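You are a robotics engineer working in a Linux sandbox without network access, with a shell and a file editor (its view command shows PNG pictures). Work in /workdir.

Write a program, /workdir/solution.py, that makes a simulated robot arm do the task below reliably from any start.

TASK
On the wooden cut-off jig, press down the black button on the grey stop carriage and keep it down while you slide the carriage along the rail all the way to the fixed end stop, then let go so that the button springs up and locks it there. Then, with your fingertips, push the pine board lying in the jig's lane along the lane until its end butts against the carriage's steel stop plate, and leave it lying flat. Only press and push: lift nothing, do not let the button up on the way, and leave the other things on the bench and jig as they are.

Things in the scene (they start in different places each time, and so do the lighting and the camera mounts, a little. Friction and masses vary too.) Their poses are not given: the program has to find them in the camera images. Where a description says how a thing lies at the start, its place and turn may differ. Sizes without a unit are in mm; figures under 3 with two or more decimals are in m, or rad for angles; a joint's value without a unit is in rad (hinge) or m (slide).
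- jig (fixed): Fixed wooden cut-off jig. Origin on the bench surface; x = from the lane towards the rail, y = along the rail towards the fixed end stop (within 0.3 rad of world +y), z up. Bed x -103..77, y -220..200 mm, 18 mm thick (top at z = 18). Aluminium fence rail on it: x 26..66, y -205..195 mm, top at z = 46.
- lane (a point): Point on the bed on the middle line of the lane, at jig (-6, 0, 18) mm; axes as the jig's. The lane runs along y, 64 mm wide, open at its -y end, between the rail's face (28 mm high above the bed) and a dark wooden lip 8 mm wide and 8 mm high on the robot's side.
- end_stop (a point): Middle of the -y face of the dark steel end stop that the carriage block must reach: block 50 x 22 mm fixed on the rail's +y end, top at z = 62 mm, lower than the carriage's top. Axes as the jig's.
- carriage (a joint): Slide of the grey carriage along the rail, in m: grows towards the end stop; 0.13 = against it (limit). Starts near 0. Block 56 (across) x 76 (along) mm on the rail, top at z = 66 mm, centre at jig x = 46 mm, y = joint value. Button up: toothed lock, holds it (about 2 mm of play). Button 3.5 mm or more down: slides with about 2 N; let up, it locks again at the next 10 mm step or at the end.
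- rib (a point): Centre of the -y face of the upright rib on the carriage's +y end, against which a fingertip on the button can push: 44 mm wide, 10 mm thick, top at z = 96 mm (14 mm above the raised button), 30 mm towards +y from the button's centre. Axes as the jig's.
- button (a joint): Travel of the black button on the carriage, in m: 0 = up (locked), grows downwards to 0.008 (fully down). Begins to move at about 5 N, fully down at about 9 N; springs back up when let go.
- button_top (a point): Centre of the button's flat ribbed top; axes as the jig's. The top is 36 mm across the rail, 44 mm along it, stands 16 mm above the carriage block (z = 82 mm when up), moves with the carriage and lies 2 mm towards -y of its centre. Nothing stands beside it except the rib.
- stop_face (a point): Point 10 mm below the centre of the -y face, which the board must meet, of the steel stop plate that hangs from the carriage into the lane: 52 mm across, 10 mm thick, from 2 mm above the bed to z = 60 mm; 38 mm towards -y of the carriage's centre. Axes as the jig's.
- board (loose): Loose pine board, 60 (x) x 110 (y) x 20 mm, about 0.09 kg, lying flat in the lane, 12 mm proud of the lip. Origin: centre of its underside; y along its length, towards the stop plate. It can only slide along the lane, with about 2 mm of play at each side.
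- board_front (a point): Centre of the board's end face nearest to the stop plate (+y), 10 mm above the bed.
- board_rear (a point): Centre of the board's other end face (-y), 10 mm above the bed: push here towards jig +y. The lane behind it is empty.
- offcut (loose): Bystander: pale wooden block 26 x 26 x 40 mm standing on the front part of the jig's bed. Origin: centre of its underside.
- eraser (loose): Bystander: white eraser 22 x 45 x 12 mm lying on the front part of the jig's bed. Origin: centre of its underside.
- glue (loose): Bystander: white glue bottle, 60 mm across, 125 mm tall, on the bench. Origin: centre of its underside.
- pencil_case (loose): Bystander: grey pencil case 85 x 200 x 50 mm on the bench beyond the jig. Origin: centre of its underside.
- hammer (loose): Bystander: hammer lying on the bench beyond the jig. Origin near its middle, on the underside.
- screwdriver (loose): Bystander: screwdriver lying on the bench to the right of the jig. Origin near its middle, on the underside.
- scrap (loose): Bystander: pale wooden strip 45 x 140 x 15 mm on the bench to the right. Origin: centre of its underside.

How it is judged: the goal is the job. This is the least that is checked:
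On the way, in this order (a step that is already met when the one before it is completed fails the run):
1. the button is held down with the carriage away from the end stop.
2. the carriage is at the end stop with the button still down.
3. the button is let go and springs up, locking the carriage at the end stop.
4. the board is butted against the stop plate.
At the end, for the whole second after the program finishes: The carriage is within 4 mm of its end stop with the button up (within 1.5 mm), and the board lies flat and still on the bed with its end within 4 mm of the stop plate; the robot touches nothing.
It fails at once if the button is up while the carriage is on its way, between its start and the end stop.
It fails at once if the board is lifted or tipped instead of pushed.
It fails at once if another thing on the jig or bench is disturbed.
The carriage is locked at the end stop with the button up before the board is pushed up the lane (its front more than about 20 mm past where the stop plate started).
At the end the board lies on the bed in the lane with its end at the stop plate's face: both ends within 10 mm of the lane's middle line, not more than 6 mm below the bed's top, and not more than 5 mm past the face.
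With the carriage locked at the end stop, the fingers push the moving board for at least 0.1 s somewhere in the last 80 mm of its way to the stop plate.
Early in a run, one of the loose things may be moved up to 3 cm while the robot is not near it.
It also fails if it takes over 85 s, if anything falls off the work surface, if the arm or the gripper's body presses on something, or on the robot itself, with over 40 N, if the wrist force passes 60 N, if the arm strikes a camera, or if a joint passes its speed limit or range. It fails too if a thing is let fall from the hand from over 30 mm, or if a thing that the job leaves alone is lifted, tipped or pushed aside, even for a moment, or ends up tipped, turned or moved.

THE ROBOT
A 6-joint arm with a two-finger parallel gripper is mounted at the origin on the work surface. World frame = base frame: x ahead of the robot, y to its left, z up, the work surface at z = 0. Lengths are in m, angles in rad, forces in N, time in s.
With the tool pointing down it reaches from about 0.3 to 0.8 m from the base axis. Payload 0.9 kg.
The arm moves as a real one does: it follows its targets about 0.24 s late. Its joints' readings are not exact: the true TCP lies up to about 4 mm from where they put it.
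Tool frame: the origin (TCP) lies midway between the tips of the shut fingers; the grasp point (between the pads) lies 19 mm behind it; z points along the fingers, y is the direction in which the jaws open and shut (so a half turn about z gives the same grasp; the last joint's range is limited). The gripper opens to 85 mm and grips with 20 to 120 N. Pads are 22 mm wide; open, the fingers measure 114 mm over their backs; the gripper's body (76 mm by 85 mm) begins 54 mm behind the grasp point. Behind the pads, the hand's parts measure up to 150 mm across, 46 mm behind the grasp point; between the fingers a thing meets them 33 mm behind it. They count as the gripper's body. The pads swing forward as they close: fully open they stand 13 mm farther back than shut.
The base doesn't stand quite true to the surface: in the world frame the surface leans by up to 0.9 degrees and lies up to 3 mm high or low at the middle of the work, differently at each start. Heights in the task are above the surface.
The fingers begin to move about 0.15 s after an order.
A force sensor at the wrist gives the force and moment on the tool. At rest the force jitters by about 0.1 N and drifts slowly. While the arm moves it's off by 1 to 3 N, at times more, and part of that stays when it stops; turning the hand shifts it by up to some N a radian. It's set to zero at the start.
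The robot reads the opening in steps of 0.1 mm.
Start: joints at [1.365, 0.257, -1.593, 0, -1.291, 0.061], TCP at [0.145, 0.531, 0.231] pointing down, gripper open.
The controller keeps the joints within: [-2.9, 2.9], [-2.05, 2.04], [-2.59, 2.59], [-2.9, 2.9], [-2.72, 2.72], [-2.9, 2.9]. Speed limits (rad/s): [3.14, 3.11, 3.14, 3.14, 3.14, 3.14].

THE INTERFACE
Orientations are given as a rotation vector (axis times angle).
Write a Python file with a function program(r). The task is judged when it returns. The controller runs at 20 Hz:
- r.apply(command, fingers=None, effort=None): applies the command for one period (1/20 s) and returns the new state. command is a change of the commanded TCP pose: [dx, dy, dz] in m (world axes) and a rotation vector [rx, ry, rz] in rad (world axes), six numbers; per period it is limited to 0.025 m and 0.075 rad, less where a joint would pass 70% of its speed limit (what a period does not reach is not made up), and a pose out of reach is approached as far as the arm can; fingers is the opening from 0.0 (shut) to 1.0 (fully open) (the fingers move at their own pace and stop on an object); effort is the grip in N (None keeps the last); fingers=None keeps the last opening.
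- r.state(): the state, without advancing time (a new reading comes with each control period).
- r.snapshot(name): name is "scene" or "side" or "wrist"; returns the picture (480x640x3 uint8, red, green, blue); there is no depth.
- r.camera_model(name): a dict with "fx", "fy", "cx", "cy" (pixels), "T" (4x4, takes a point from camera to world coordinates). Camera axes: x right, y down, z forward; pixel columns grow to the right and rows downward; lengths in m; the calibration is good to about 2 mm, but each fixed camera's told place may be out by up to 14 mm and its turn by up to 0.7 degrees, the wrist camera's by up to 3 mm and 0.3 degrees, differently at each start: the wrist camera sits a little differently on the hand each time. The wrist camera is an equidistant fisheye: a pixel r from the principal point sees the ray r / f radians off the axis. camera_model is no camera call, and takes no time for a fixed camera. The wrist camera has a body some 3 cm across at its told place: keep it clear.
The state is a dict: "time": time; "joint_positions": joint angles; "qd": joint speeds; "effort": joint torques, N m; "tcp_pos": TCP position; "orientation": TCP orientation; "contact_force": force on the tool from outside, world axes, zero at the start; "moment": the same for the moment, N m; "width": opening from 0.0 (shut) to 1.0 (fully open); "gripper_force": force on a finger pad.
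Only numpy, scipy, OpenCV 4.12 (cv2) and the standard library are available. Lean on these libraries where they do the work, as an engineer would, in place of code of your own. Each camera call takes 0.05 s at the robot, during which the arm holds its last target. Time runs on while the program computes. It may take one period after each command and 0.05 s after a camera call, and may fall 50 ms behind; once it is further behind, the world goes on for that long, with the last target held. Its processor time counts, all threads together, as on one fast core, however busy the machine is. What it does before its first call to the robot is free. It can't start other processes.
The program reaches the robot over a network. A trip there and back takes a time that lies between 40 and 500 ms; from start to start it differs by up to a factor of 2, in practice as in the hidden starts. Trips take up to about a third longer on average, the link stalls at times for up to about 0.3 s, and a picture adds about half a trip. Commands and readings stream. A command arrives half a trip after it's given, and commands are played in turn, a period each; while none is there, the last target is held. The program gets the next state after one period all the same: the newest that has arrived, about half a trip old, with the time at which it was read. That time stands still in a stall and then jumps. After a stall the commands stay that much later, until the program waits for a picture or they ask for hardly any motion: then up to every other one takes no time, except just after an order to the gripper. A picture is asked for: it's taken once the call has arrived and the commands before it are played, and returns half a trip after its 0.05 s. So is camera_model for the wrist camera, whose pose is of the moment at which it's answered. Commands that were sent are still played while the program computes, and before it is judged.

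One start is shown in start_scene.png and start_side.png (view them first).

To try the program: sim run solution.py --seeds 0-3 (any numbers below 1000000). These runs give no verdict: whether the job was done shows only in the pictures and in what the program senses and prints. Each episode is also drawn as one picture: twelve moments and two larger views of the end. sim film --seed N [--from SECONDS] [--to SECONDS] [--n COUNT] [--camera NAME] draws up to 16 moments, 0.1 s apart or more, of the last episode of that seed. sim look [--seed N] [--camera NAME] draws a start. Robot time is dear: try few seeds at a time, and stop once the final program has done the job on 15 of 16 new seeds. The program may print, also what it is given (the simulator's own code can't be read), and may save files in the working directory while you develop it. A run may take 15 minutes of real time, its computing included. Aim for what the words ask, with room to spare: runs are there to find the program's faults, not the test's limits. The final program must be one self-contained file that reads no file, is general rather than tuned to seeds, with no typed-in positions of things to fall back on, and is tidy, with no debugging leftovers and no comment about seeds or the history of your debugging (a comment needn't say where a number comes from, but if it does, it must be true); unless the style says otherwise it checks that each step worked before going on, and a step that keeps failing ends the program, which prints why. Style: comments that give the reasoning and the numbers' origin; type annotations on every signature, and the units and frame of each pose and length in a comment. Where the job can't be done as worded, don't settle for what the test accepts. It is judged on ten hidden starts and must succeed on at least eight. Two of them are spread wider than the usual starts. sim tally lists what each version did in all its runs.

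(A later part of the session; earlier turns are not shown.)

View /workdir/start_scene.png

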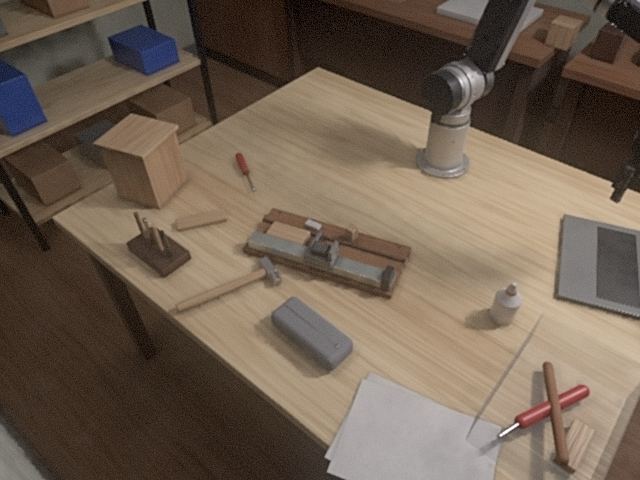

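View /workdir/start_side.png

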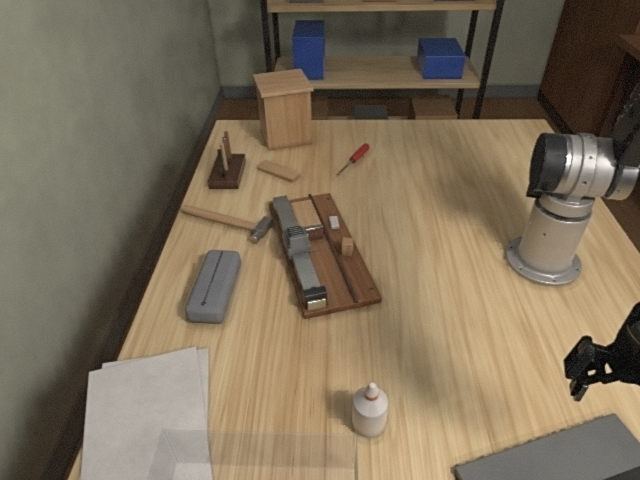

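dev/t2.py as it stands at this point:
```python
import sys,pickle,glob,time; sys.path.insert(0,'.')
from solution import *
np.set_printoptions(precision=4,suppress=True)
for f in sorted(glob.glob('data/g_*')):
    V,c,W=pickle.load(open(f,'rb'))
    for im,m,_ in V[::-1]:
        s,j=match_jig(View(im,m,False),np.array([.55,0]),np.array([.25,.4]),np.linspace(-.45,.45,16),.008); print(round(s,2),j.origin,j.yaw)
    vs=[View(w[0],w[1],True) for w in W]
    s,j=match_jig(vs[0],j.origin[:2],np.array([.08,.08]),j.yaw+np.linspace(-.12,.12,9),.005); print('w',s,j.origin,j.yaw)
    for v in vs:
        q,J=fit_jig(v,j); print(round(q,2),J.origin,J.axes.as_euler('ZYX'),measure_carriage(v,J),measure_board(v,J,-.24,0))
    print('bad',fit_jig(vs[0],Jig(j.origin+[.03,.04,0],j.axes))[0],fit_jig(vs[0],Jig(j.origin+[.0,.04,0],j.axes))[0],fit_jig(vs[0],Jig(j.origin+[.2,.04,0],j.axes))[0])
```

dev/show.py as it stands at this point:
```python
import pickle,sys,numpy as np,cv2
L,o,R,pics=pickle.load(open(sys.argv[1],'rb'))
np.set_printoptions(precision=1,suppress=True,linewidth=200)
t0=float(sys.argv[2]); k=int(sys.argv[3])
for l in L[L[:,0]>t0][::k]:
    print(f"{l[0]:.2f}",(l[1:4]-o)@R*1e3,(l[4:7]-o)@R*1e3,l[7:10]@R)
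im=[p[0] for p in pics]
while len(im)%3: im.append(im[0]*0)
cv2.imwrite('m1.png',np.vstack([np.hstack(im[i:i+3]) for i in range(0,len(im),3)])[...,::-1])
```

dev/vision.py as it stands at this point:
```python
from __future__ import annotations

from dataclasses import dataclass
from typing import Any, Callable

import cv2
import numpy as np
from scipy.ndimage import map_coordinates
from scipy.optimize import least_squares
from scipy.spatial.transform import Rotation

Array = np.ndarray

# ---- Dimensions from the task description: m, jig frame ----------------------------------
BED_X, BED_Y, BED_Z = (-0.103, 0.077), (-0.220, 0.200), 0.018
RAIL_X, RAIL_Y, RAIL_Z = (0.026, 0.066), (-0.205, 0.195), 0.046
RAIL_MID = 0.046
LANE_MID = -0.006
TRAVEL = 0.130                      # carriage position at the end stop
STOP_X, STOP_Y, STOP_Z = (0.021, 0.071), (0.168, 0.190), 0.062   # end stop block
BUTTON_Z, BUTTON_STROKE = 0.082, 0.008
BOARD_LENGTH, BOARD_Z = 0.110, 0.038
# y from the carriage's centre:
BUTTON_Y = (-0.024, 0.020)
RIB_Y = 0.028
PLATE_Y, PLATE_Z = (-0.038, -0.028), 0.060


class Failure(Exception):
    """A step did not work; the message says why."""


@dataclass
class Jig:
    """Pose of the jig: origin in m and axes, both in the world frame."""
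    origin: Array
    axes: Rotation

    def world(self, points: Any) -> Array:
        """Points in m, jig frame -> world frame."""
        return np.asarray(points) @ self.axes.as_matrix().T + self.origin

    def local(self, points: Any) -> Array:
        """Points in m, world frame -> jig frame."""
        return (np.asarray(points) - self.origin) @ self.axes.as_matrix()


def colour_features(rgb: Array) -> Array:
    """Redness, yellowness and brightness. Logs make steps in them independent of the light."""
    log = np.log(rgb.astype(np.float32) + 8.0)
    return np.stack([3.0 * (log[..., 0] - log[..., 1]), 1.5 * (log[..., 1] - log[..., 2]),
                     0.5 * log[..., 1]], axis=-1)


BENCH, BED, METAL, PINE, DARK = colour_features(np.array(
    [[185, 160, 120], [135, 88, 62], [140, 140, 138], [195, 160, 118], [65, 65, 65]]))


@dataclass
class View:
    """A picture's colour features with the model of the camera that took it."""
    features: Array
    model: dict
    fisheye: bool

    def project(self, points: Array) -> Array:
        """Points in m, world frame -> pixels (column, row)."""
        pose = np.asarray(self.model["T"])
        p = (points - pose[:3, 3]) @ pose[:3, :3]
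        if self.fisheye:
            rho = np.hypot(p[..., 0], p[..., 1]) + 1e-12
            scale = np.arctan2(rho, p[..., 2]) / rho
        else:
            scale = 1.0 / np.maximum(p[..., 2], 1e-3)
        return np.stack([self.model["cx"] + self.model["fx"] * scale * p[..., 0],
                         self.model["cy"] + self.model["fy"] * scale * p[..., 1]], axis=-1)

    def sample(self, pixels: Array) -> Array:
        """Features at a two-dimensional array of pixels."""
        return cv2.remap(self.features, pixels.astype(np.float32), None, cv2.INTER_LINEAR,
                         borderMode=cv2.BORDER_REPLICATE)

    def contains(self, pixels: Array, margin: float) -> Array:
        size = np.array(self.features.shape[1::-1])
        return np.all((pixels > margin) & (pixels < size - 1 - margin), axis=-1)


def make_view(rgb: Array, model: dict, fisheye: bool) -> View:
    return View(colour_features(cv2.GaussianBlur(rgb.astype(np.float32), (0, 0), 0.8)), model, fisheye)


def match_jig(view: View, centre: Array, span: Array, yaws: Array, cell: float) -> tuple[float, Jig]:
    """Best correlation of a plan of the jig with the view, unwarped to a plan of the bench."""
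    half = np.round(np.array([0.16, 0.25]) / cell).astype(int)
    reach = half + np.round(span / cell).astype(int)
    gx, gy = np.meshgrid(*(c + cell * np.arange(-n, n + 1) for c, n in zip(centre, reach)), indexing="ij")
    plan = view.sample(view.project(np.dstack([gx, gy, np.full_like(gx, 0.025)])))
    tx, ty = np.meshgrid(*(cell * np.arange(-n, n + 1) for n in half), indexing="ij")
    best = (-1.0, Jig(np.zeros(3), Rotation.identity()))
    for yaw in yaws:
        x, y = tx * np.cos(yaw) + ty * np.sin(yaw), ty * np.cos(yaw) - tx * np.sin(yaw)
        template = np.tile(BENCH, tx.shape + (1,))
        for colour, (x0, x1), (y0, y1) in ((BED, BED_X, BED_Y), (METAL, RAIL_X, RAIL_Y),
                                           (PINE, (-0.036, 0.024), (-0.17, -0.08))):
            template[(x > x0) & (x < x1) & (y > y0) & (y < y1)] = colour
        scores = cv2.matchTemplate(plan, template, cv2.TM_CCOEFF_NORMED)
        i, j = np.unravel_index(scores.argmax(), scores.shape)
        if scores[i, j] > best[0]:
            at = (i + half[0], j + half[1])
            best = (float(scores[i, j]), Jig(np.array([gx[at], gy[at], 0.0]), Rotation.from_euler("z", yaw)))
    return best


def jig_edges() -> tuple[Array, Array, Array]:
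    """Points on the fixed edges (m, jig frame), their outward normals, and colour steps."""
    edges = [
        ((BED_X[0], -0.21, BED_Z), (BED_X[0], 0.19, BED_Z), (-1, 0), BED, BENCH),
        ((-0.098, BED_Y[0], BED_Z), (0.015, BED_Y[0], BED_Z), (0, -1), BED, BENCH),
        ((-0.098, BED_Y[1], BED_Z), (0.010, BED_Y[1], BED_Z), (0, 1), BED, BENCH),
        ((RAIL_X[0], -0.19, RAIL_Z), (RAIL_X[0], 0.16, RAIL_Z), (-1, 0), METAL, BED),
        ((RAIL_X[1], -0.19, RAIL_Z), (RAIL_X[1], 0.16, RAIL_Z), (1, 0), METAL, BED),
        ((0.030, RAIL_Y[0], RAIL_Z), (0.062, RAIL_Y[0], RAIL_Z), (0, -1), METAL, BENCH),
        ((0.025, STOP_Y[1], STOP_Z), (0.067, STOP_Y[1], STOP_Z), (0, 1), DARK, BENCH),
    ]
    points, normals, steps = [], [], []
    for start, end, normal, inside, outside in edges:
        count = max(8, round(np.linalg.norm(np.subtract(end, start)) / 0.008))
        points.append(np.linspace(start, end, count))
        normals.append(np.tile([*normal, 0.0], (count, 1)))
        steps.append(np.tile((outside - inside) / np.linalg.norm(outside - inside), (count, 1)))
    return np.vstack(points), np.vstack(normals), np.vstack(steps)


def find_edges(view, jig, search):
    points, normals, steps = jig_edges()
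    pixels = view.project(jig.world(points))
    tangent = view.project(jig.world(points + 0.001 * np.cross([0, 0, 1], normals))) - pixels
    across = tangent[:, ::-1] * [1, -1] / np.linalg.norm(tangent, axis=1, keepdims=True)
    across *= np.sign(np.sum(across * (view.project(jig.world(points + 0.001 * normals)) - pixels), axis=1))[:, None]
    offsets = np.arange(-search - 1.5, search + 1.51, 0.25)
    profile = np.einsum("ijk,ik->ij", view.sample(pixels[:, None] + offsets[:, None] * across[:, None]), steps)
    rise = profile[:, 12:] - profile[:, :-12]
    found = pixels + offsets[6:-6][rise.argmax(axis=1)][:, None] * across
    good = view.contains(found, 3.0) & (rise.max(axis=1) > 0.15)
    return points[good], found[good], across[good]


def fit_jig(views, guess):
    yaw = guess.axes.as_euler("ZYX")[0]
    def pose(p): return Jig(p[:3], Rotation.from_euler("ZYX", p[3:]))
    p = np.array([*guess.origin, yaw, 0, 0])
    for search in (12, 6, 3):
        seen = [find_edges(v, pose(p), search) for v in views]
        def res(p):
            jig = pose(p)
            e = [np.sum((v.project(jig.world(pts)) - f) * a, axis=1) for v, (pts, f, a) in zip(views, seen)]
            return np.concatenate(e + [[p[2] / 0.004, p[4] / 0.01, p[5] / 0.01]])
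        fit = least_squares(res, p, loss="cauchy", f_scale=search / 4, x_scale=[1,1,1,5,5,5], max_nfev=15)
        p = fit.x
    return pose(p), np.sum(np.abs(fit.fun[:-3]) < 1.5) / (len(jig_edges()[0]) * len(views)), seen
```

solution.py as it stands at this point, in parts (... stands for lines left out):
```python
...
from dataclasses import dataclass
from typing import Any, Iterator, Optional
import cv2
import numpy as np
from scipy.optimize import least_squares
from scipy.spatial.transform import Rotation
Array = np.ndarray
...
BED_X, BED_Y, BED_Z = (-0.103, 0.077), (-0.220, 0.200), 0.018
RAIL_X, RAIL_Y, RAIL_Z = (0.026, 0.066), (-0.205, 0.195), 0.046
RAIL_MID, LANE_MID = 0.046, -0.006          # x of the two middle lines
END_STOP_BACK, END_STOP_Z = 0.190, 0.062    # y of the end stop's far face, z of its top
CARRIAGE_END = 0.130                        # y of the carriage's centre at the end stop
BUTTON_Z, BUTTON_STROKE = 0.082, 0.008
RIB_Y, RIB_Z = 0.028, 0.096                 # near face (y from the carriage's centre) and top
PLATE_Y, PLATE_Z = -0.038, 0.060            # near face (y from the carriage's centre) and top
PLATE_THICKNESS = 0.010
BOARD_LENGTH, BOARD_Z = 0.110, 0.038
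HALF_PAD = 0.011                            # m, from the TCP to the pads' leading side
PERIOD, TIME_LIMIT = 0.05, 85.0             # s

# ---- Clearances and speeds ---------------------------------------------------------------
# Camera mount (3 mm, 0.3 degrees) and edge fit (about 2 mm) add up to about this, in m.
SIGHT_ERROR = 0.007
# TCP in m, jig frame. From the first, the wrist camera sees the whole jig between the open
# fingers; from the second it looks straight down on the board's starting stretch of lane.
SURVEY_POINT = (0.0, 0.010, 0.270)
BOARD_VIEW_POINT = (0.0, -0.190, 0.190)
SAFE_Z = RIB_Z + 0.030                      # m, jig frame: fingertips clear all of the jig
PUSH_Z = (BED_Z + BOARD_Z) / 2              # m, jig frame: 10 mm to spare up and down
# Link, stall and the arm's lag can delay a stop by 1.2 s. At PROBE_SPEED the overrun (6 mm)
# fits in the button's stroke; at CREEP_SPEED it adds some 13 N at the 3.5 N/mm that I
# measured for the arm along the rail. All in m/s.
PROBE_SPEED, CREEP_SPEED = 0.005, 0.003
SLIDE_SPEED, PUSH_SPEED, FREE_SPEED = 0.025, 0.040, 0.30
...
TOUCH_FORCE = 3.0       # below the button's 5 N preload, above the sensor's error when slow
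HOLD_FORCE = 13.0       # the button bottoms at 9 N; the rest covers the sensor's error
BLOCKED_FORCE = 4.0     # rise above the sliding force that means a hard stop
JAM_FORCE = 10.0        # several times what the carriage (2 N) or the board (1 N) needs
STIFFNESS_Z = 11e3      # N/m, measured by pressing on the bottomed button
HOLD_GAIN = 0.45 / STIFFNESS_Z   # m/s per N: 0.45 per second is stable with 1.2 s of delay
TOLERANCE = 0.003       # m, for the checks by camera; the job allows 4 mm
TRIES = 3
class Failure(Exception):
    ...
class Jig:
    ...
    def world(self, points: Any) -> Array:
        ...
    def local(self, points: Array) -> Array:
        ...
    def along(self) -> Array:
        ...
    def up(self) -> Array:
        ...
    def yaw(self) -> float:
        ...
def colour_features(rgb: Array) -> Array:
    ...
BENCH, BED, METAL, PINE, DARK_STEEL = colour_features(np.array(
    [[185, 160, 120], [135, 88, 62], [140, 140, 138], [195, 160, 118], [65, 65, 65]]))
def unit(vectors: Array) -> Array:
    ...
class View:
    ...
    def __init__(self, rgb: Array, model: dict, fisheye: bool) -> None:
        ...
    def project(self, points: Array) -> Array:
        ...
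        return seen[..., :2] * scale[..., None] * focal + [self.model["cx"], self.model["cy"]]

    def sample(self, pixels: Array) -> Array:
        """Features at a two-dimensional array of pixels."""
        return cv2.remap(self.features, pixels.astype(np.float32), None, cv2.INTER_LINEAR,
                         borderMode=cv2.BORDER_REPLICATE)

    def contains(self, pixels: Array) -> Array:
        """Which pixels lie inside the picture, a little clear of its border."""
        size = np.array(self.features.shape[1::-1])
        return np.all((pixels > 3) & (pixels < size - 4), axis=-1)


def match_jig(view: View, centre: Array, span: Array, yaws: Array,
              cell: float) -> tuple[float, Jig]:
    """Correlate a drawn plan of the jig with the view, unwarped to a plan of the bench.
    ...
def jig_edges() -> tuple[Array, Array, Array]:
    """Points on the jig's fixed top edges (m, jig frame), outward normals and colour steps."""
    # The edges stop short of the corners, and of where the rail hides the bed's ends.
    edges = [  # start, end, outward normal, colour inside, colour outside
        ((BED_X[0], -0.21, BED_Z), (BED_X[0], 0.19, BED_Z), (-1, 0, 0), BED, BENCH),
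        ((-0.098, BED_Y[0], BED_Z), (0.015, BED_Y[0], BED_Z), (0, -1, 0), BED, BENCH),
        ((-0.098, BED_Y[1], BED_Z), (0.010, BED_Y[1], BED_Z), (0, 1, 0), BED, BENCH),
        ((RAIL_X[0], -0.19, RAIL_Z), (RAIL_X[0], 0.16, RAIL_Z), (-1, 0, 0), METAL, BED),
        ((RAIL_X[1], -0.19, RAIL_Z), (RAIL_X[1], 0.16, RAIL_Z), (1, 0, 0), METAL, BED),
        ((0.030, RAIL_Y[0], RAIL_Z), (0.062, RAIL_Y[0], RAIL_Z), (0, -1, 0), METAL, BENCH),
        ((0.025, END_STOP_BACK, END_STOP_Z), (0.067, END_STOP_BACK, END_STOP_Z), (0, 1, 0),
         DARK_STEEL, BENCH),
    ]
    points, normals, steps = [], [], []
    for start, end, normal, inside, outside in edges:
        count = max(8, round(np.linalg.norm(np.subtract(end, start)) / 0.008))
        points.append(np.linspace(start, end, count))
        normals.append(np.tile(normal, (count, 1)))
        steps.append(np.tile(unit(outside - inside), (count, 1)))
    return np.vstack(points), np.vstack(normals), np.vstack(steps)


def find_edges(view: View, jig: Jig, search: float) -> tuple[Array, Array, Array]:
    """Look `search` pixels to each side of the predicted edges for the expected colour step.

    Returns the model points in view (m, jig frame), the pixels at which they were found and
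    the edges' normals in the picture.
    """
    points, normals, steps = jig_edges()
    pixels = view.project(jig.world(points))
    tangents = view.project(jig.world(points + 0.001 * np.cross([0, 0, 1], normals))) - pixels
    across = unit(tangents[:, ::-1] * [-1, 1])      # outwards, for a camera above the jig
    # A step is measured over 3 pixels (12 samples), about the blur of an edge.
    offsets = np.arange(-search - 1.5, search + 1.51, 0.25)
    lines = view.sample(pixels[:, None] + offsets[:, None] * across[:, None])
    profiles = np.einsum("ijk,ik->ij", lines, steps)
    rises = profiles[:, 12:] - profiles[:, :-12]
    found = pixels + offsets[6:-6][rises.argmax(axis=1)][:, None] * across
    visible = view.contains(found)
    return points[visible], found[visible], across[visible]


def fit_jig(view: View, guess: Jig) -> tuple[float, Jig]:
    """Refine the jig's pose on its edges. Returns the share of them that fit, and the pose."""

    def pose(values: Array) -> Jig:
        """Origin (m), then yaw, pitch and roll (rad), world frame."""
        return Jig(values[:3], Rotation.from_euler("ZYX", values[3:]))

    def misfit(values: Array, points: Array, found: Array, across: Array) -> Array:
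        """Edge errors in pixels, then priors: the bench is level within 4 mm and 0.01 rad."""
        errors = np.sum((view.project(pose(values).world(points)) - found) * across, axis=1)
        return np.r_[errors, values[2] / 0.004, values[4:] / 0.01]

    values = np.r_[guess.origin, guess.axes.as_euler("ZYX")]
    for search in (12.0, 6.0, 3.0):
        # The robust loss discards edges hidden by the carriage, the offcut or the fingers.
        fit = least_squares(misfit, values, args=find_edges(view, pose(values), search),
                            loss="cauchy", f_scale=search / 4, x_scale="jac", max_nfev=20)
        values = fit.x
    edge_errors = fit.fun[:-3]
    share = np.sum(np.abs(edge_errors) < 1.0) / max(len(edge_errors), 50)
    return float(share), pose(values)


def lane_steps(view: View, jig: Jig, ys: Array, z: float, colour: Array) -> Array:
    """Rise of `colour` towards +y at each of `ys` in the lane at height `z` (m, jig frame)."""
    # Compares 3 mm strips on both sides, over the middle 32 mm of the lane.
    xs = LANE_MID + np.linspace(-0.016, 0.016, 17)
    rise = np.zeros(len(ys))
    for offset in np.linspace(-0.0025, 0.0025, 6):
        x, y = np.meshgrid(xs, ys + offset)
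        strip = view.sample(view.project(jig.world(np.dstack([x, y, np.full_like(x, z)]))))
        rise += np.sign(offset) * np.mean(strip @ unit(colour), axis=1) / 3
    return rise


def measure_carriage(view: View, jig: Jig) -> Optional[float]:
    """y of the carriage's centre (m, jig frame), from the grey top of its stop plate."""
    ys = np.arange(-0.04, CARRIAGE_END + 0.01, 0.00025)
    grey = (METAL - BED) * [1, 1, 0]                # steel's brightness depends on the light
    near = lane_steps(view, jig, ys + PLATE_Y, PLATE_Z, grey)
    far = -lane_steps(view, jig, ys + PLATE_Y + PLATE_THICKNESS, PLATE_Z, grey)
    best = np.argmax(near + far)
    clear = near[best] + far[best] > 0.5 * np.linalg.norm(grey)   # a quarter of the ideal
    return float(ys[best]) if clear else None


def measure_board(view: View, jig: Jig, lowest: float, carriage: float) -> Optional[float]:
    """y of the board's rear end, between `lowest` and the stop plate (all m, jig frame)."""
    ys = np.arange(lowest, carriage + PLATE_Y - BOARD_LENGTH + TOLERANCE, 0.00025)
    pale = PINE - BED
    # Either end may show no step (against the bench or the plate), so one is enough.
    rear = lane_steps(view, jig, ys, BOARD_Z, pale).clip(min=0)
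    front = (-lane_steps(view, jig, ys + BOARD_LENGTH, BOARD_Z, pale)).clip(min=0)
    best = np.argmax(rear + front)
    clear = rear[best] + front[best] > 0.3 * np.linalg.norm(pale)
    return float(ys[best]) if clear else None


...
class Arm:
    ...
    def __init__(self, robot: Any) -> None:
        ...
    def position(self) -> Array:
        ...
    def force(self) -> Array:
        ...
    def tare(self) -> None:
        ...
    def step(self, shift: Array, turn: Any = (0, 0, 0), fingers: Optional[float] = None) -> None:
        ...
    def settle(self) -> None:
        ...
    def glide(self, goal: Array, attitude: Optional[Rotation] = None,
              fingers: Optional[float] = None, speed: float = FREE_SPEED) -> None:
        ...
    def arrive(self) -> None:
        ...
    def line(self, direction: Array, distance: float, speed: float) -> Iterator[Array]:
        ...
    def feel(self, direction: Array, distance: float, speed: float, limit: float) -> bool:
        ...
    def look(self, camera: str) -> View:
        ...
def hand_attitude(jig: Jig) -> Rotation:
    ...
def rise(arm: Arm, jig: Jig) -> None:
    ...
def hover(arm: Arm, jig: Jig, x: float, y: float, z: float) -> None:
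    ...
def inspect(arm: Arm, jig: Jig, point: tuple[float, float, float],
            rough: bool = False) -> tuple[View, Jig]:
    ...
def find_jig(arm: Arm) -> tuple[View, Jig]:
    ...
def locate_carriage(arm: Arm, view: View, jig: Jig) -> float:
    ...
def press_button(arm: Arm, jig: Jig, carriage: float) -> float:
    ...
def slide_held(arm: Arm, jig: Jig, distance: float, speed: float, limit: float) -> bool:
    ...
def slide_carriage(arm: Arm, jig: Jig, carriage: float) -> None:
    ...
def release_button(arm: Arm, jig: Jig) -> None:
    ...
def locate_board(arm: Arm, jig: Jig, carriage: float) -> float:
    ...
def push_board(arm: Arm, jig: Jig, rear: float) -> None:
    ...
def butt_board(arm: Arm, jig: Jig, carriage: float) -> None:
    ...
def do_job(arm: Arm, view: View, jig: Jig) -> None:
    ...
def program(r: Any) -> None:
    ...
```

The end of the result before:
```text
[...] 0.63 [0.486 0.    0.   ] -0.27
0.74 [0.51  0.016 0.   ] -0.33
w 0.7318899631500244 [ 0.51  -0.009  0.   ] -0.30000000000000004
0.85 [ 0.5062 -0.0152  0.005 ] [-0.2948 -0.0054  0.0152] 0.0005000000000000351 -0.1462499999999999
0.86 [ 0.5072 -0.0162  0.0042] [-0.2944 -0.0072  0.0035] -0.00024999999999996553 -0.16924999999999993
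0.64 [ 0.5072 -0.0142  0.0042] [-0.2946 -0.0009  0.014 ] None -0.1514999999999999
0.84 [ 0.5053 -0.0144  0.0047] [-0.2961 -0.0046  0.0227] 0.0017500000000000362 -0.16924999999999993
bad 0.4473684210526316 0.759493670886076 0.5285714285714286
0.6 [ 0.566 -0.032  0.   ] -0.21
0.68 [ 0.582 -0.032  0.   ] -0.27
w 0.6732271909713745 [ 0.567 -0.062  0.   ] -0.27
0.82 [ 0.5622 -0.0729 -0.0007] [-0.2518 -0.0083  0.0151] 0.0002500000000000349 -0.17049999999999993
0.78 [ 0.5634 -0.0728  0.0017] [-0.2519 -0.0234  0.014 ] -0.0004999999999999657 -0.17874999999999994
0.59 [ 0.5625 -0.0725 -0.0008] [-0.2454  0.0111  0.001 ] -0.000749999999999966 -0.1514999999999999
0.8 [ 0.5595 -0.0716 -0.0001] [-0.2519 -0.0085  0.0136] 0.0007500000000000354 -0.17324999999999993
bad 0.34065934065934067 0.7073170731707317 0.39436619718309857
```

```bash
cd /workdir; cat > dev/t3.py <<'E'
import sys,pickle,glob,time; sys.path.insert(0,'.')
from solution import *
rows=[]
for f in sorted(glob.glob('data/g_*')):
    V,c,W=pickle.load(open(f,'rb'))
    vs=[View(w[0],w[1],True) for w in W]
    s,j=match_jig(vs[0],np.array(c[0][1:3]),np.array([.08,.08]),c[0][3]+np.linspace(-.12,.12,9),.005)
    for k in (0,1):
        v=vs[k];q,J=fit_jig(v,j)
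        ys=np.arange(-.24,0.0,.00025); x,y=np.meshgrid(np.arange(-.045,.035,.0005),ys,indexing='ij')
        im=cv2.remap(W[k][0],v.project(J.world(np.dstack([x,y,x*0+BOARD_Z]))).astype(np.float32),None,1)
        p=lane_steps(v,J,ys,BOARD_Z,PINE-BED)
        cv2.polylines(im,[np.c_[np.arange(len(ys)),80-p*50].astype(np.int32)],False,(0,255,0))
        rows.append(im)
cv2.imwrite('m1.png',np.vstack(rows)[...,::-1]); print(PINE-BED,METAL-BED)
E
python3 dev/t3.py
```

View /workdir/m1.png

```text
[-0.6277628  -0.04225659  0.2798078 ] [-1.1954899 -0.4533713  0.2164321]
```

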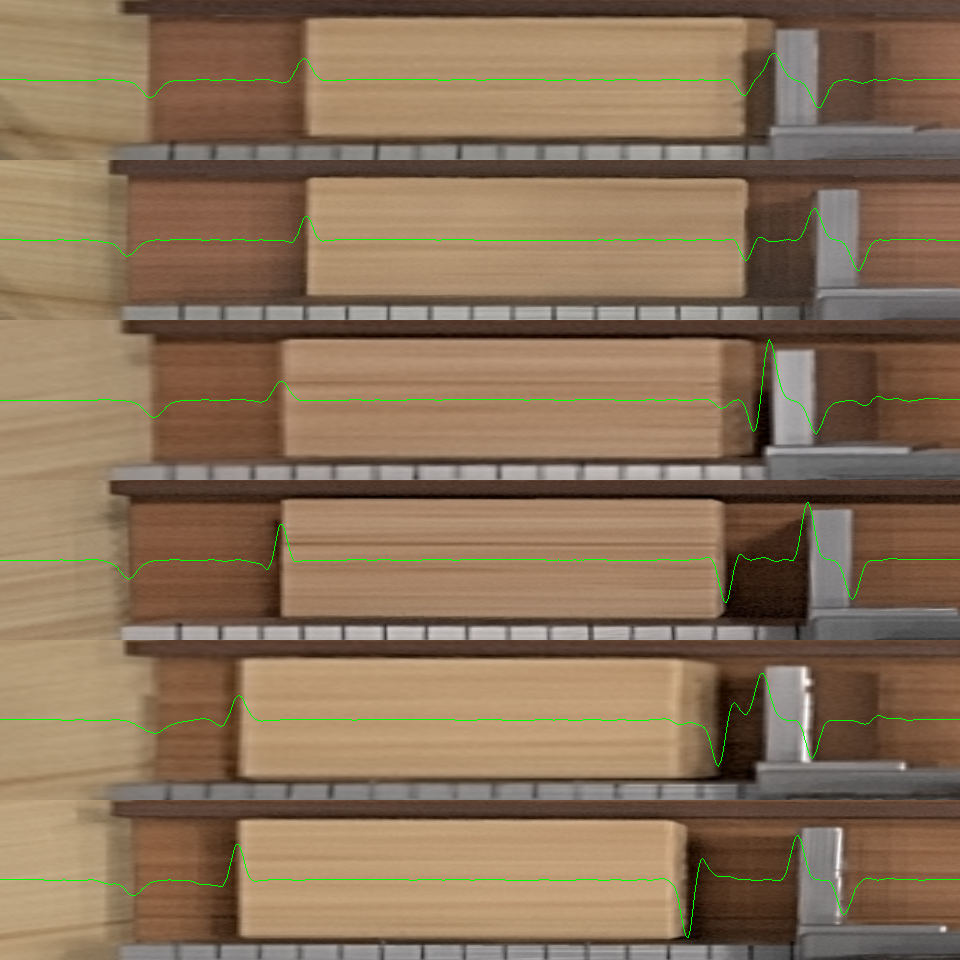

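```bash
cd /workdir; python3 - <<'E'
s=open('solution.py').read()
a=s.index("    # Either end may show no step"); b=s.index("    return float(ys[best]) if clear else None",a)
s=s[:a]+'''    # The rear end is the cleaner edge. The front, which shadows and the plate can mimic, only
    # decides if the rear overhangs the bed and merges with the pale bench.
    rear = lane_steps(view, jig, ys, BOARD_Z, pale).clip(min=0)
    front = (-lane_steps(view, jig, ys + BOARD_LENGTH, BOARD_Z, pale)).clip(min=0)
    scores = rear + front / 3
    best = np.argmax(scores)
    clear = scores[best] > 0.15 * np.linalg.norm(pale)
'''+s[b:]
a=s.index("    values = np.r_[guess.origin"); b=s.index("def lane_steps")
s=s[:a]+'''    values = np.r_[guess.origin, guess.axes.as_euler("ZYX")]
    for search in (12.0, 6.0, 3.0):
        # The robust loss discards edges hidden by the carriage, the offcut or the fingers.
        fit = least_squares(misfit, values, args=find_edges(view, pose(values), search),
                            loss="cauchy", f_scale=search / 4, x_scale="jac", max_nfev=20)
        values = fit.x
    # A fresh, wider search is a fair test: a false edge seldom wins it twice. Sides and ends
    # are scored apart, as the sides alone would fit a pose that has slipped along the rail.
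    points, found, across = find_edges(view, pose(values), 8.0)
    fits = np.abs(misfit(values, points, found, across)[:-3]) < 1.5
    ends = (points[:, 1] <= RAIL_Y[0]) & (points[:, 0] > BED_X[0]) | (points[:, 1] > 0.189)
    share = min(np.sum(fits[group]) / max(np.sum(group), 15) for group in (ends, ~ends))
    return float(share), pose(values)


'''+s[b:]
s=s.replace('''    ends = (points[:, 1] <= RAIL_Y[0]) & (points[:, 0] > BED_X[0]) | (points[:, 1] > 0.189)
''','''    ends = np.isin(points[:, 1], [*BED_Y, RAIL_Y[0], END_STOP_BACK])
''').replace("(BED_X[0], -0.21, BED_Z), (BED_X[0], 0.19, BED_Z)","(BED_X[0], -0.21, BED_Z), (BED_X[0], 0.185, BED_Z)")
open('solution.py','w').write(s)
E
python3 dev/t2.py; cat solution.py dev/wrap.py > logged.py; sim run logged.py --seeds 1-2
```

```text
0.42 [ 0.422 -0.16   0.   ] 0.21000000000000002
0.68 [ 0.406 -0.144  0.   ] 0.21000000000000002
w 0.6923720836639404 [ 0.416 -0.164  0.   ] 0.21000000000000002
0.85 [ 0.4165 -0.1722  0.0034] [0.2071 0.0001 0.0046] 0.0007500000000000354 -0.16399999999999992
0.83 [ 0.4166 -0.1732  0.0033] [0.2089 0.0025 0.0031] 0.0010000000000000356 -0.16349999999999992
0.27 [ 0.4141 -0.1616  0.0018] [0.207  0.017  0.0059] None -0.16049999999999992
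0.8 [ 0.417 -0.169  0.003] [ 0.2068 -0.0004  0.0054] 0.0007500000000000354 -0.16399999999999992
bad 0.45112781954887216 0.45454545454545453 0.1590909090909091
0.63 [0.486 0.    0.   ] -0.27
0.74 [0.51  0.016 0.   ] -0.33
w 0.7318899631500244 [ 0.51  -0.009  0.   ] -0.30000000000000004
0.83 [ 0.5062 -0.0152  0.005 ] [-0.2948 -0.0066  0.0154] 0.0005000000000000351 -0.16974999999999993
0.82 [ 0.5072 -0.0161  0.0044] [-0.2943 -0.007   0.0043] 3.469446951953614e-17 -0.16949999999999993
0.18 [ 0.5063 -0.0164  0.0036] [-0.2953  0.0019  0.0162] None -0.1492499999999999
0.8 [ 0.5053 -0.0144  0.0047] [-0.2961 -0.0041  0.0224] 0.001500000000000036 -0.16924999999999993
bad 0.26717557251908397 0.5 0.2727272727272727
0.6 [ 0.566 -0.032  0.   ] -0.21
0.68 [ 0.582 -0.032  0.   ] -0.27
w 0.6732271909713745 [ 0.567 -0.062  0.   ] -0.27
0.8 [ 0.5622 -0.073  -0.0007] [-0.2517 -0.0081  0.0158] 0.0005000000000000351 -0.18024999999999994
0.77 [ 0.5634 -0.0727  0.0013] [-0.2515 -0.0239  0.0106] -0.000749999999999966 -0.18024999999999994
0.57 [ 0.5625 -0.0726 -0.0008] [-0.2457  0.0091  0.0017] -0.000749999999999966 -0.1514999999999999
0.76 [ 0.5595 -0.0716 -0.0002] [-0.2519 -0.0085  0.0131] 0.0007500000000000354 -0.18024999999999994
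bad 0.25 0.125 0.2727272727272727
seed 1: ran (49.18 s, 0.52 s of it while the program computed)
  peaks (forces smoothed over 0.04 s; joint_speed as a share of its limit): {'wrist_N': 27.31, 'joint_speed': 0.33}
  printed:
    done: carriage at 129.8 mm, gap to the board -0.0 mm
      0.0 match_jig (0.68, [406.0, -144.0, 0.0], [0.21, 0.0, 0.0])
      0.0 match_jig (0.42, [422.0, -160.0, 0.0], [0.21, 0.0, 0.0])
      5.7 match_jig (0.68, [416.0, -164.0, 0.0], [0.21, 0.0, 0.0])
      5.7 fit_jig (0.85, [416.4, -171.8, 3.5], [0.208, -0.003, 0.005])
      7.8 fit_jig (0.86, [416.5, -172.3, 3.3], [0.208, -0.0, 0.006])
      7.8 measure_carriage 0.8
     15.0 press_button 82.6 Fmin [-2.6 -0.2 -0. ] Fmax [0.5 1.1 8.7] at [46.2  9.1 74.5]
     23.1 slide_carriage None Fmin [-8.2 -9.6  8.7] Fmax [-1.5  1.1 26.6] at [ 46.3 140.2  73.5] z 73.4..74.5
     26.0 release_button None Fmin [-3.2 -9.5 -0.3] Fmax [ 4.   0.3 10.3] at [ 46.2 142.1  96.7]
     27.9 fit_jig (0.85, [416.5, -171.7, 3.8], [0.207, -0.002, 0.004])
     27.9 measure_carriage 129.8
     30.6 fit_jig (0.95, [416.8, -173.4, 3.2], [0.208, 0.006, 0.0])
     30.6 measure_board -163.7
     45.2 push_board None Fmin [-1.6 -9.4 -0.6] Fmax [0.8 0.4 0.9] at [ -6.9 -43.1  30.3] ymax -28.4 zmin 26.4
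     46.9 fit_jig (0.88, [416.6, -171.6, 3.8], [0.208, -0.002, 0.002])
     46.9 measure_carriage 129.8
     46.9 measure_board -18.2
    q6 min -2.39
    data/r_0.417_-0.172.pkl
seed 2: ran (57.58 s, 0.51 s of it while the program computed)
  peaks (forces smoothed over 0.04 s; joint_speed as a share of its limit): {'wrist_N': 13.83, 'joint_speed': 0.21}
  printed:
    stopped: the board does not show in the lane after the push
      0.0 match_jig (0.68, [582.0, -32.0, 0.0], [-0.27, 0.0, 0.0])
      0.0 match_jig (0.6, [566.0, -32.0, 0.0], [-0.21, 0.0, 0.0])
      5.8 match_jig (0.68, [567.0, -62.0, 0.0], [-0.27, 0.0, 0.0])
      5.8 fit_jig (0.8, [562.1, -72.8, -0.9], [-0.251, -0.004, 0.018])
      8.1 fit_jig (0.7, [561.3, -77.5, -2.2], [-0.25, 0.002, 0.031])
      8.1 measure_carriage 5.3
     14.9 press_button 86.2 Fmin [-2.6 -0.7  0. ] Fmax [0.4 0.1 8.5] at [46.2 13.6 78.4]
     24.5 slide_carriage None Fmin [ -2.7 -10.    8.2] Fmax [ 2.5 -0.6 12.6] at [ 45.5 143.5  75.1] z 75.0..78.4
     27.2 release_button None Fmin [ -0.8 -10.   -0.4] Fmax [ 3.2  0.1 10.2] at [ 45.8 145.6  95.6]
     29.4 fit_jig (0.48, [556.6, -90.1, -9.1], [-0.257, 0.065, 0.077])
     31.6 match_jig (0.67, [566.3, -62.5, 0.0], [-0.25, 0.0, 0.0])
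     31.6 fit_jig (0.85, [562.9, -71.6, 1.2], [-0.252, -0.015, 0.01])
     31.6 measure_carriage 128.8
     34.7 fit_jig (0.95, [564.4, -74.9, 1.5], [-0.254, -0.019, 0.01])
     34.7 measure_board -180.0
     52.1 push_board None Fmin [-0.4 -9.3 -0.6] Fmax [0.4 0.6 1.2] at [ -5.  -37.5  33.1] ymax -22.7 zmin 30.6
     53.7 fit_jig (0.55, [558.6, -89.2, -7.6], [-0.248, 0.016, 0.091])
     53.7 measure_carriage 45.5
     53.7 measure_board None
    q6 min -1.76
    data/r_0.561_-0.077.pkl
seed 1 drawn, picture: /workdir/pics/film_7_1.png
seed 2 drawn, picture: /workdir/pics/film_7_2.png
2 run
```

```bash
cd /workdir; cat > dev/t4.py <<'E'
import sys,pickle; sys.path.insert(0,'.')
from solution import *
L,o,R,pics=pickle.load(open(sys.argv[1],'rb'))
J=Jig(o,Rotation.from_matrix(R))
if len(sys.argv)>3: J=fit_jig(View(*pics[2],True),Jig(np.array(eval(sys.argv[3])),Rotation.from_euler('z',J.yaw)))[1]
out=[]
for k in eval(sys.argv[2]):
    v=View(*pics[k],True); q,F=fit_jig(v,J); print(q,F.origin,F.axes.as_euler('ZYX'))
    im=cv2.resize(pics[k][0],None,fx=3,fy=3,interpolation=cv2.INTER_CUBIC)
    for u in v.project(F.world(jig_edges()[0])): cv2.circle(im,tuple(np.round(u*3+1).astype(int)),2,(0,255,0),-1)
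    for u in find_edges(v,F,8.)[1]: cv2.circle(im,tuple(np.round(u*3+1).astype(int)),2,(0,0,255),-1)
    out.append(im[:1300,600:1400])
cv2.imwrite('m1.png',np.hstack(out)[...,::-1])
E
python3 dev/t4.py data/r_0.561_-0.077.pkl "[2,3,7]"
```

View /workdir/m1.png

```text
0.7956204379562044 [ 0.56210858 -0.07281014 -0.00084647] [-0.25119675 -0.00461067  0.01807578]
0.696969696969697 [ 0.56124137 -0.07742519 -0.00217846] [-0.25035373  0.00210067  0.03069197]
0.5693430656934306 [ 0.55826708 -0.08997891 -0.00786636] [-0.24865974  0.02086244  0.09580039]
```

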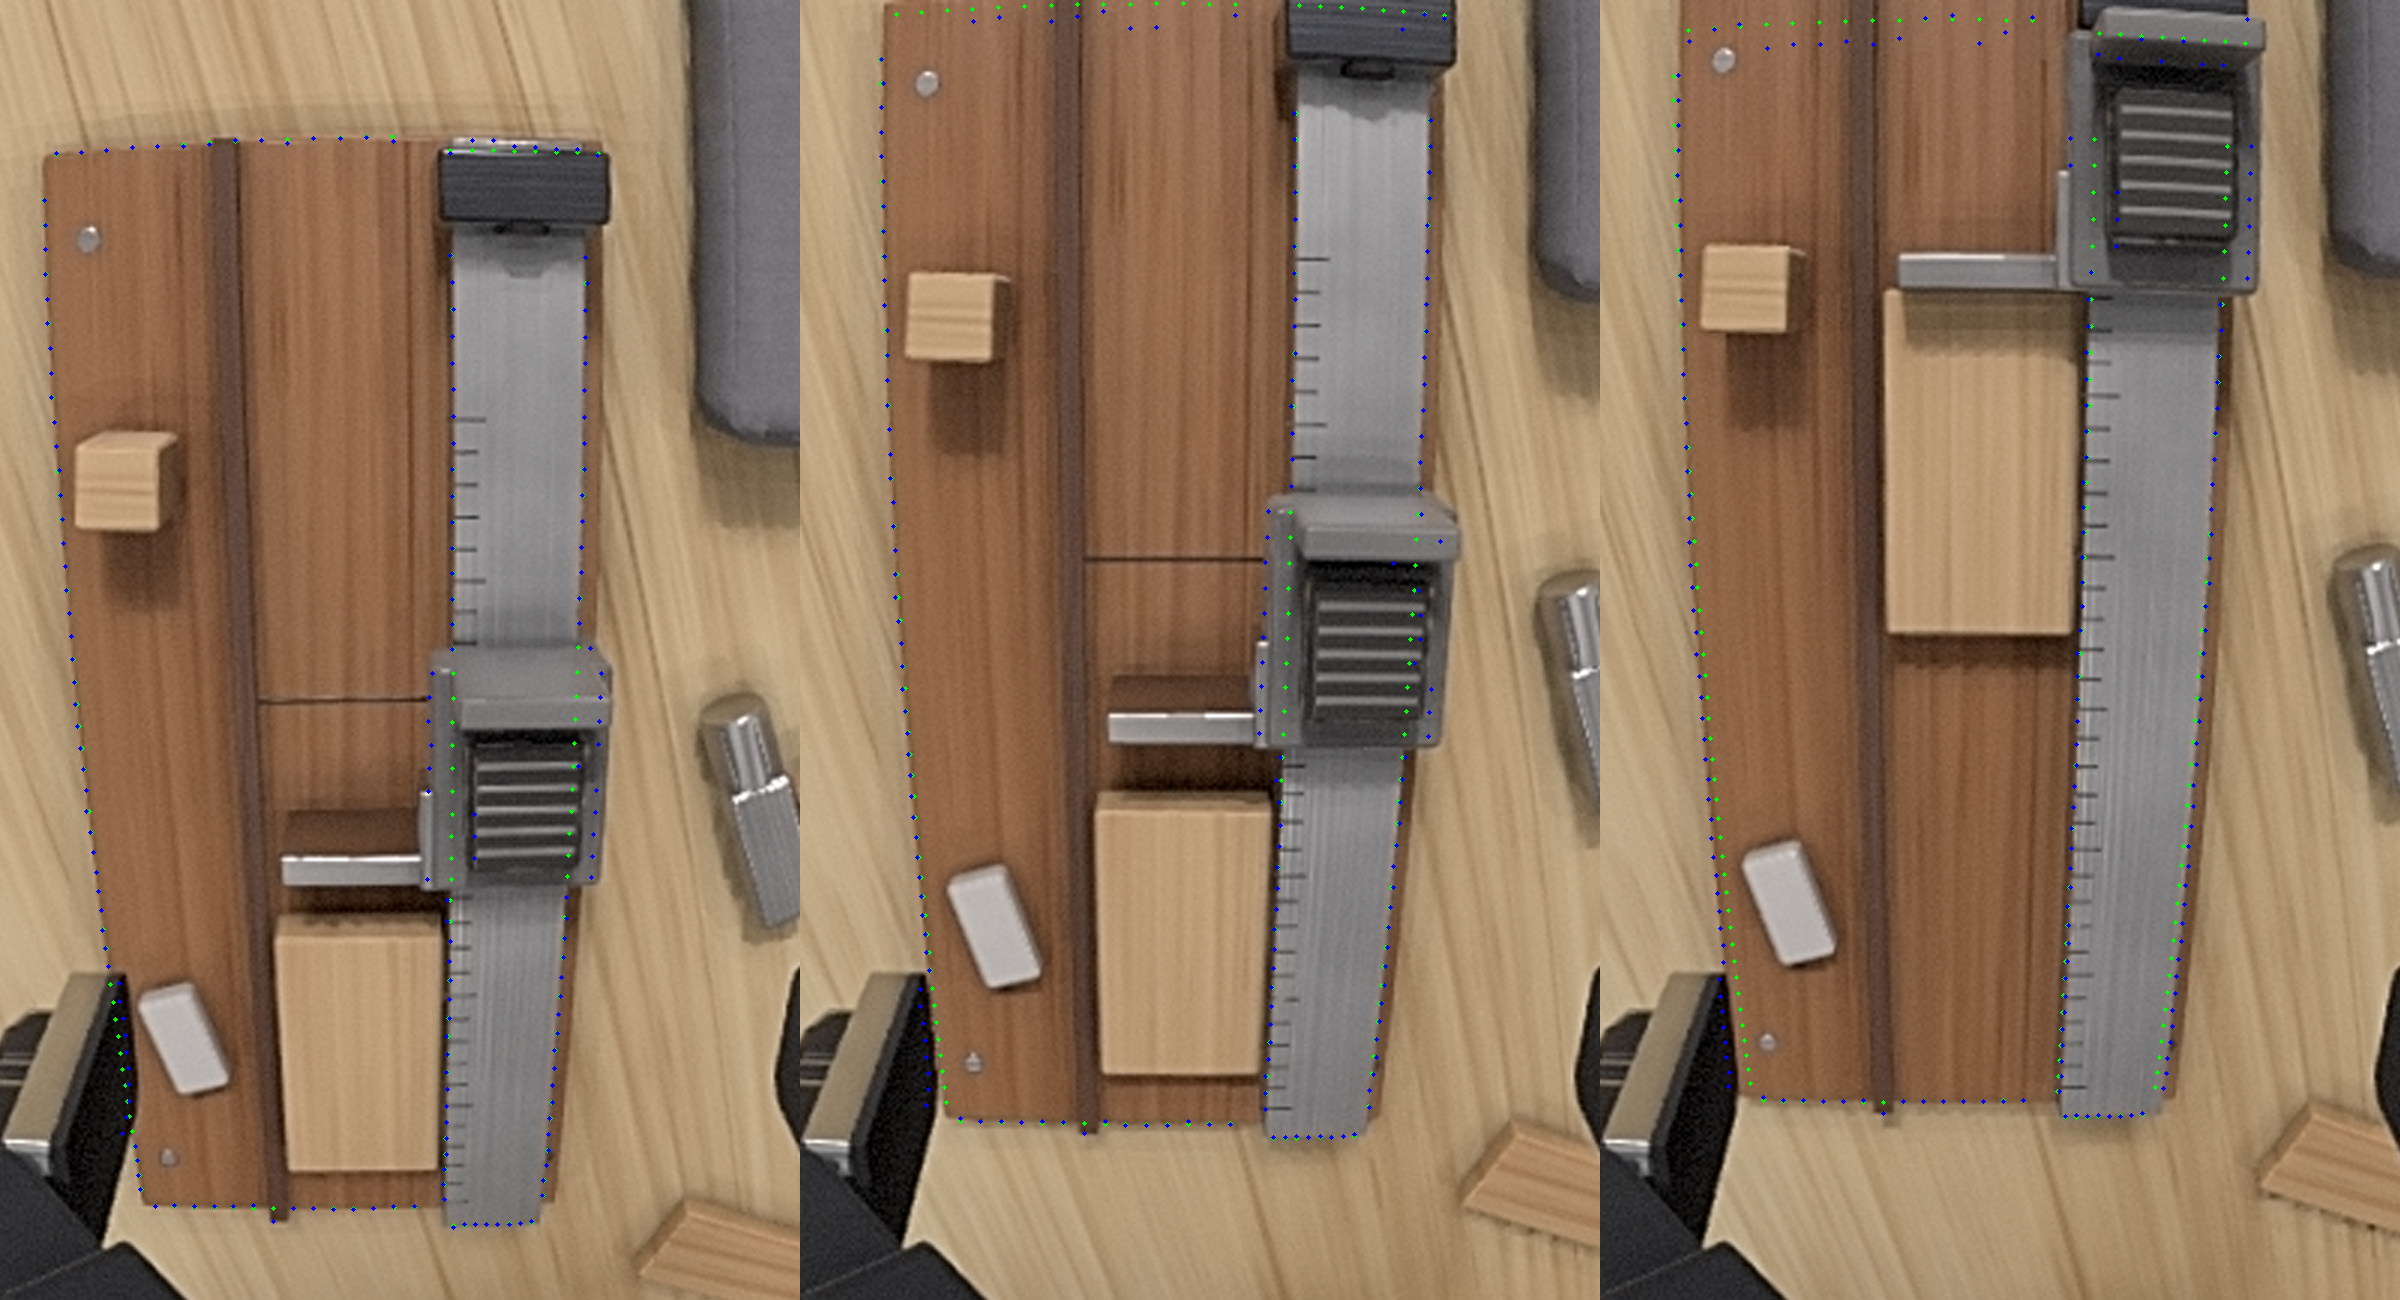

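```bash
cd /workdir; python3 - <<'E'
s=open('solution.py').read()
s=s.replace("SURVEY_POINT = (0.0, 0.010, 0.270)","SURVEY_POINT = (-0.010, 0.045, 0.275)")
s=s.replace("BOARD_VIEW_POINT = (0.0,","BOARD_VIEW_POINT = (-0.010,")
s=s.replace('''    def contains(self, pixels: Array) -> Array:
        """Which pixels lie inside the picture, a little clear of its border."""
        size = np.array(self.features.shape[1::-1])
        return np.all((pixels > 3) & (pixels < size - 4), axis=-1)''','''    def contains(self, pixels: Array, margin: float) -> Array:
        """Which pixels lie at least `margin` pixels inside the picture."""
        last = np.array(self.features.shape[1::-1]) - 1
        return np.all((pixels > margin) & (pixels < last - margin), axis=-1)''')
s=s.replace('''    visible = view.contains(found)
    return points[visible], found[visible], across[visible]''','''    # The weakest true step, bed to bench, is about 0.8; grain gives up to about 0.2.
    good = view.contains(pixels, search + 2) & (rises.max(axis=1) > 0.25)
    return points[good], found[good], across[good]''')
s=s.replace("Returns the model points in view (m, jig frame), the pixels at which they were found and\n    the edges' normals in the picture.","Returns the model points that were found (m, jig frame), the pixels at which they were,\n    and the edges' normals in the picture.")
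s=s.replace('''    share = min(np.sum(fits[group]) / max(np.sum(group), 15) for group in (ends, ~ends))
    return float(share), pose(values)''','''    share = min(np.sum(fits[group]) / max(np.sum(group), expected)
                for group, expected in ((ends, 20), (~ends, 60)))   # about half the jig in view
    # Some three times the bench's height and lean: a fit beyond that has gone astray.
    plausible = abs(values[2]) < 0.012 and np.all(np.abs(values[4:]) < 0.045)
    return float(share) if plausible else 0.0, pose(values)''')
open('solution.py','w').write(s)
E
python3 dev/t2.py;python3 dev/t4.py data/r_0.561_-0.077.pkl "[2,3,4,5,6,7]"; python3 dev/show.py data/r_0.417_-0.172.pkl 13 5 | head -52
```

```text
0.42 [ 0.422 -0.16   0.   ] 0.21000000000000002
0.68 [ 0.406 -0.144  0.   ] 0.21000000000000002
w 0.6923720836639404 [ 0.416 -0.164  0.   ] 0.21000000000000002
0.94 [ 0.4165 -0.1722  0.0034] [0.2071 0.0001 0.0044] 0.0007500000000000354 -0.16424999999999992
0.95 [ 0.4166 -0.1733  0.0035] [0.2082 0.0032 0.005 ] 0.0012500000000000358 -0.16349999999999992
0.1 [ 0.4167 -0.1737  0.0022] [0.2071 0.0088 0.0059] None -0.1479999999999999
0.96 [ 0.417  -0.1689  0.003 ] [0.207  0.0003 0.0048] 0.0007500000000000354 -0.16399999999999992
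bad 0.0 0.05 0.0
0.63 [0.486 0.    0.   ] -0.27
0.74 [0.51  0.016 0.   ] -0.33
w 0.7318899631500244 [ 0.51  -0.009  0.   ] -0.30000000000000004
0.92 [ 0.5062 -0.0152  0.0048] [-0.2949 -0.0039  0.0145] 0.0002500000000000349 -0.16974999999999993
0.94 [ 0.5073 -0.0161  0.0046] [-0.2946 -0.0087  0.0051] 3.469446951953614e-17 -0.16949999999999993
0.1 [ 0.5068 -0.015   0.0036] [-0.2943  0.0058  0.0142] None -0.1507499999999999
0.91 [ 0.5053 -0.0142  0.0045] [-0.2956 -0.0034  0.0207] 0.0012500000000000358 -0.16949999999999993
bad 0.03333333333333333 0.05 0.05
0.6 [ 0.566 -0.032  0.   ] -0.21
0.68 [ 0.582 -0.032  0.   ] -0.27
w 0.6732271909713745 [ 0.567 -0.062  0.   ] -0.27
0.88 [ 0.5622 -0.0729 -0.0007] [-0.2518 -0.0073  0.0154] 0.0002500000000000349 -0.18049999999999994
0.9 [ 0.5634 -0.0729  0.0016] [-0.2525 -0.0231  0.0147] -0.00024999999999996553 -0.18024999999999994
0.35 [ 0.5622 -0.0729 -0.0001] [-0.2516 -0.0117  0.0134] 0.0005000000000000351 -0.1509999999999999
0.87 [ 0.5595 -0.0716 -0.0002] [-0.252  -0.0092  0.0135] 0.0007500000000000354 -0.18024999999999994
bad 0.0 0.05 0.0
0.9008264462809917 [ 0.56209816 -0.07275634 -0.0009586 ] [-0.25121792 -0.00433028  0.01715082]
0.8688524590163934 [ 5.62400262e-01 -7.30960186e-02 -1.50583536e-04] [-0.25202149 -0.00507094  0.0130648 ]
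0.943089430894309 [ 0.56294398 -0.07155236  0.00092421] [-0.25270031 -0.0114617   0.00835908]
0.9349593495934959 [ 0.56290818 -0.071654    0.00093503] [-0.25248722 -0.01290326  0.00910706]
0.9523809523809523 [ 0.56436382 -0.07491264  0.00137198] [-0.25355456 -0.01910652  0.01021554]
0.9098360655737705 [ 0.56290729 -0.07209916  0.00090425] [-0.25264464 -0.00816938  0.01690442]
13.05 [46.   8.8 81. ] [46.1  9.1 84.3] [0.1 0.2 0.3]
13.29 [46.   8.8 79.7] [46.2  9.  83.1] [0.3 0.3 0.3]
13.53 [46.   8.8 78.8] [46.2  9.1 82.3] [-1.1  0.6  4.9]
13.74 [46.   8.8 76.5] [46.2  9.1 81.1] [-1.3  0.7  5.5]
13.99 [46.   8.8 73.9] [46.2  9.1 80. ] [-1.5  0.8  5.9]
14.61 [46.   8.8 73.4] [46.2  9.1 75.1] [-2.4  1.   8.4]
14.86 [46.   8.8 73.4] [46.2  9.1 74.6] [-2.5  1.   8.7]
15.10 [46.  11.2 73.4] [46.2  9.1 74.5] [-2.5  0.9  8.7]
15.33 [46.  17.4 73.3] [46.2  9.1 74.5] [-2.6  1.   8.7]
15.61 [46.  23.6 73.3] [46.4 10.3 74.1] [-6.8 -1.9 23.9]
15.86 [46.  29.8 73.4] [46.3 15.4 74. ] [-6.2 -1.9 24.3]
16.11 [46.  36.1 73.5] [46.3 20.9 74. ] [-6.2 -2.4 24.3]
16.37 [46.  42.3 73.6] [46.3 27.2 74. ] [-5.6 -2.1 23.4]
16.55 [46.  48.5 73.7] [46.3 31.8 74. ] [-5.4 -1.9 22.5]
16.78 [46.  54.7 73.8] [46.3 37.6 73.9] [-5.  -2.  21.5]
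17.11 [46.  60.9 73.9] [46.2 45.8 73.9] [-4.5 -1.9 20.2]
17.38 [46.  67.1 74. ] [46.2 52.4 73.9] [-4.1 -2.2 18.8]
17.62 [46.  73.3 74. ] [46.2 58.7 73.9] [-3.9 -1.9 18.3]
17.82 [46.  79.5 74.1] [46.2 63.5 73.8] [-3.5 -1.9 17.5]
18.07 [46.  85.7 74.1] [46.2 69.7 73.8] [-3.1 -1.8 17.1]
18.37 [46.  91.9 74.2] [46.2 77.2 73.8] [-2.9 -2.1 16.1]
18.58 [46.  98.1 74.2] [46.2 82.6 73.8] [-2.9 -1.9 15.3]
18.83 [ 46.  104.3  74.2] [46.2 88.5 73.7] [-2.8 -1.9 15.2]
19.07 [ 46.  110.5  74.2] [46.2 94.4 73.7] [-2.7 -2.3 14.4]
19.35 [ 46.  116.7  74.2] [ 46.2 101.3  73.7] [-2.3 -2.  13.8]
19.62 [ 46.  122.9  74.2] [ 46.1 108.1  73.6] [-2.4 -2.  13.5]
19.80 [ 46.  129.1  74.2] [ 46.1 112.5  73.6] [-1.9 -2.4 13.2]
20.10 [ 46.  135.3  74.2] [ 46.1 119.9  73.6] [-2.1 -1.8 12.5]
20.33 [ 46.  136.1  74.2] [ 46.1 125.7  73.6] [-1.9 -2.  12.3]
20.57 [ 46.  136.8  74.2] [ 46.1 131.7  73.5] [-1.9 -2.1 12.1]
20.87 [ 46.  137.6  74.2] [ 46.1 134.9  73.5] [-1.9 -2.2 12.1]
21.12 [ 46.  138.3  74.2] [ 46.1 135.9  73.5] [-1.8 -2.  12.2]
21.37 [ 46.  139.1  74.2] [ 46.1 136.6  73.5] [-1.7 -2.  12.3]
21.53 [ 46.  139.8  74.2] [ 46.1 137.1  73.5] [-1.9 -1.9 12.5]
21.87 [ 46.  140.6  74.2] [ 46.1 138.1  73.5] [-1.9 -2.  12.6]
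22.12 [ 46.  141.3  74.2] [ 46.1 138.8  73.5] [-1.8 -1.8 12.4]
22.37 [ 46.  142.1  74.2] [ 46.1 139.3  73.5] [-2.3 -6.4 11.9]
22.95 [ 46.  142.1  74.2] [ 46.2 140.1  73.5] [-1.6 -9.2 10.6]
23.15 [ 46.  142.1  74.2] [ 46.3 140.2  73.5] [-1.7 -9.2 10.5]
23.45 [ 46.  141.8  74.2] [ 46.3 140.2  73.4] [-1.7 -9.4 10.3]
23.69 [ 46.  141.7  75.4] [ 46.3 140.2  73.4] [-1.6 -9.4 10.3]
23.93 [ 46.  141.7  78.4] [ 46.3 140.2  73.4] [-1.7 -9.4 10.3]
24.19 [ 46.  141.7  81.4] [ 46.4 140.2  74.1] [-3.2 -6.1  8.8]
24.42 [ 46.  141.7  84.4] [ 46.3 140.3  75.9] [ 0.2 -6.6  7.4]
24.70 [ 46.  141.7  87.4] [ 46.1 140.3  78.6] [ 3.8 -4.5  6.1]
24.95 [ 46.  141.7  90.4] [ 45.7 140.7  81.1] [ 3.6 -2.4  4.6]
25.17 [ 46.  141.7  93.4] [ 43.8 142.3  84. ] [0.3 0.1 0.1]
25.44 [ 46.  141.7  96.4] [ 45.7 142.1  89.6] [0.1 0.  0. ]
25.64 [ 46.  141.7 102.2] [ 46.1 142.1  92.4] [ 0.3  0.  -0.1]
25.96 [ 46.  141.7 124.9] [ 46.1 142.1  96.4] [0.4 0.1 0. ]
26.20 [ 42.  130.3 138.5] [ 45.9 142.2 102.2] [ 0.5  0.3 -0.6]
26.45 [ 28.1  90.5 182. ] [ 46.7 142.2 121. ] [0.1 0.2 0. ]
```

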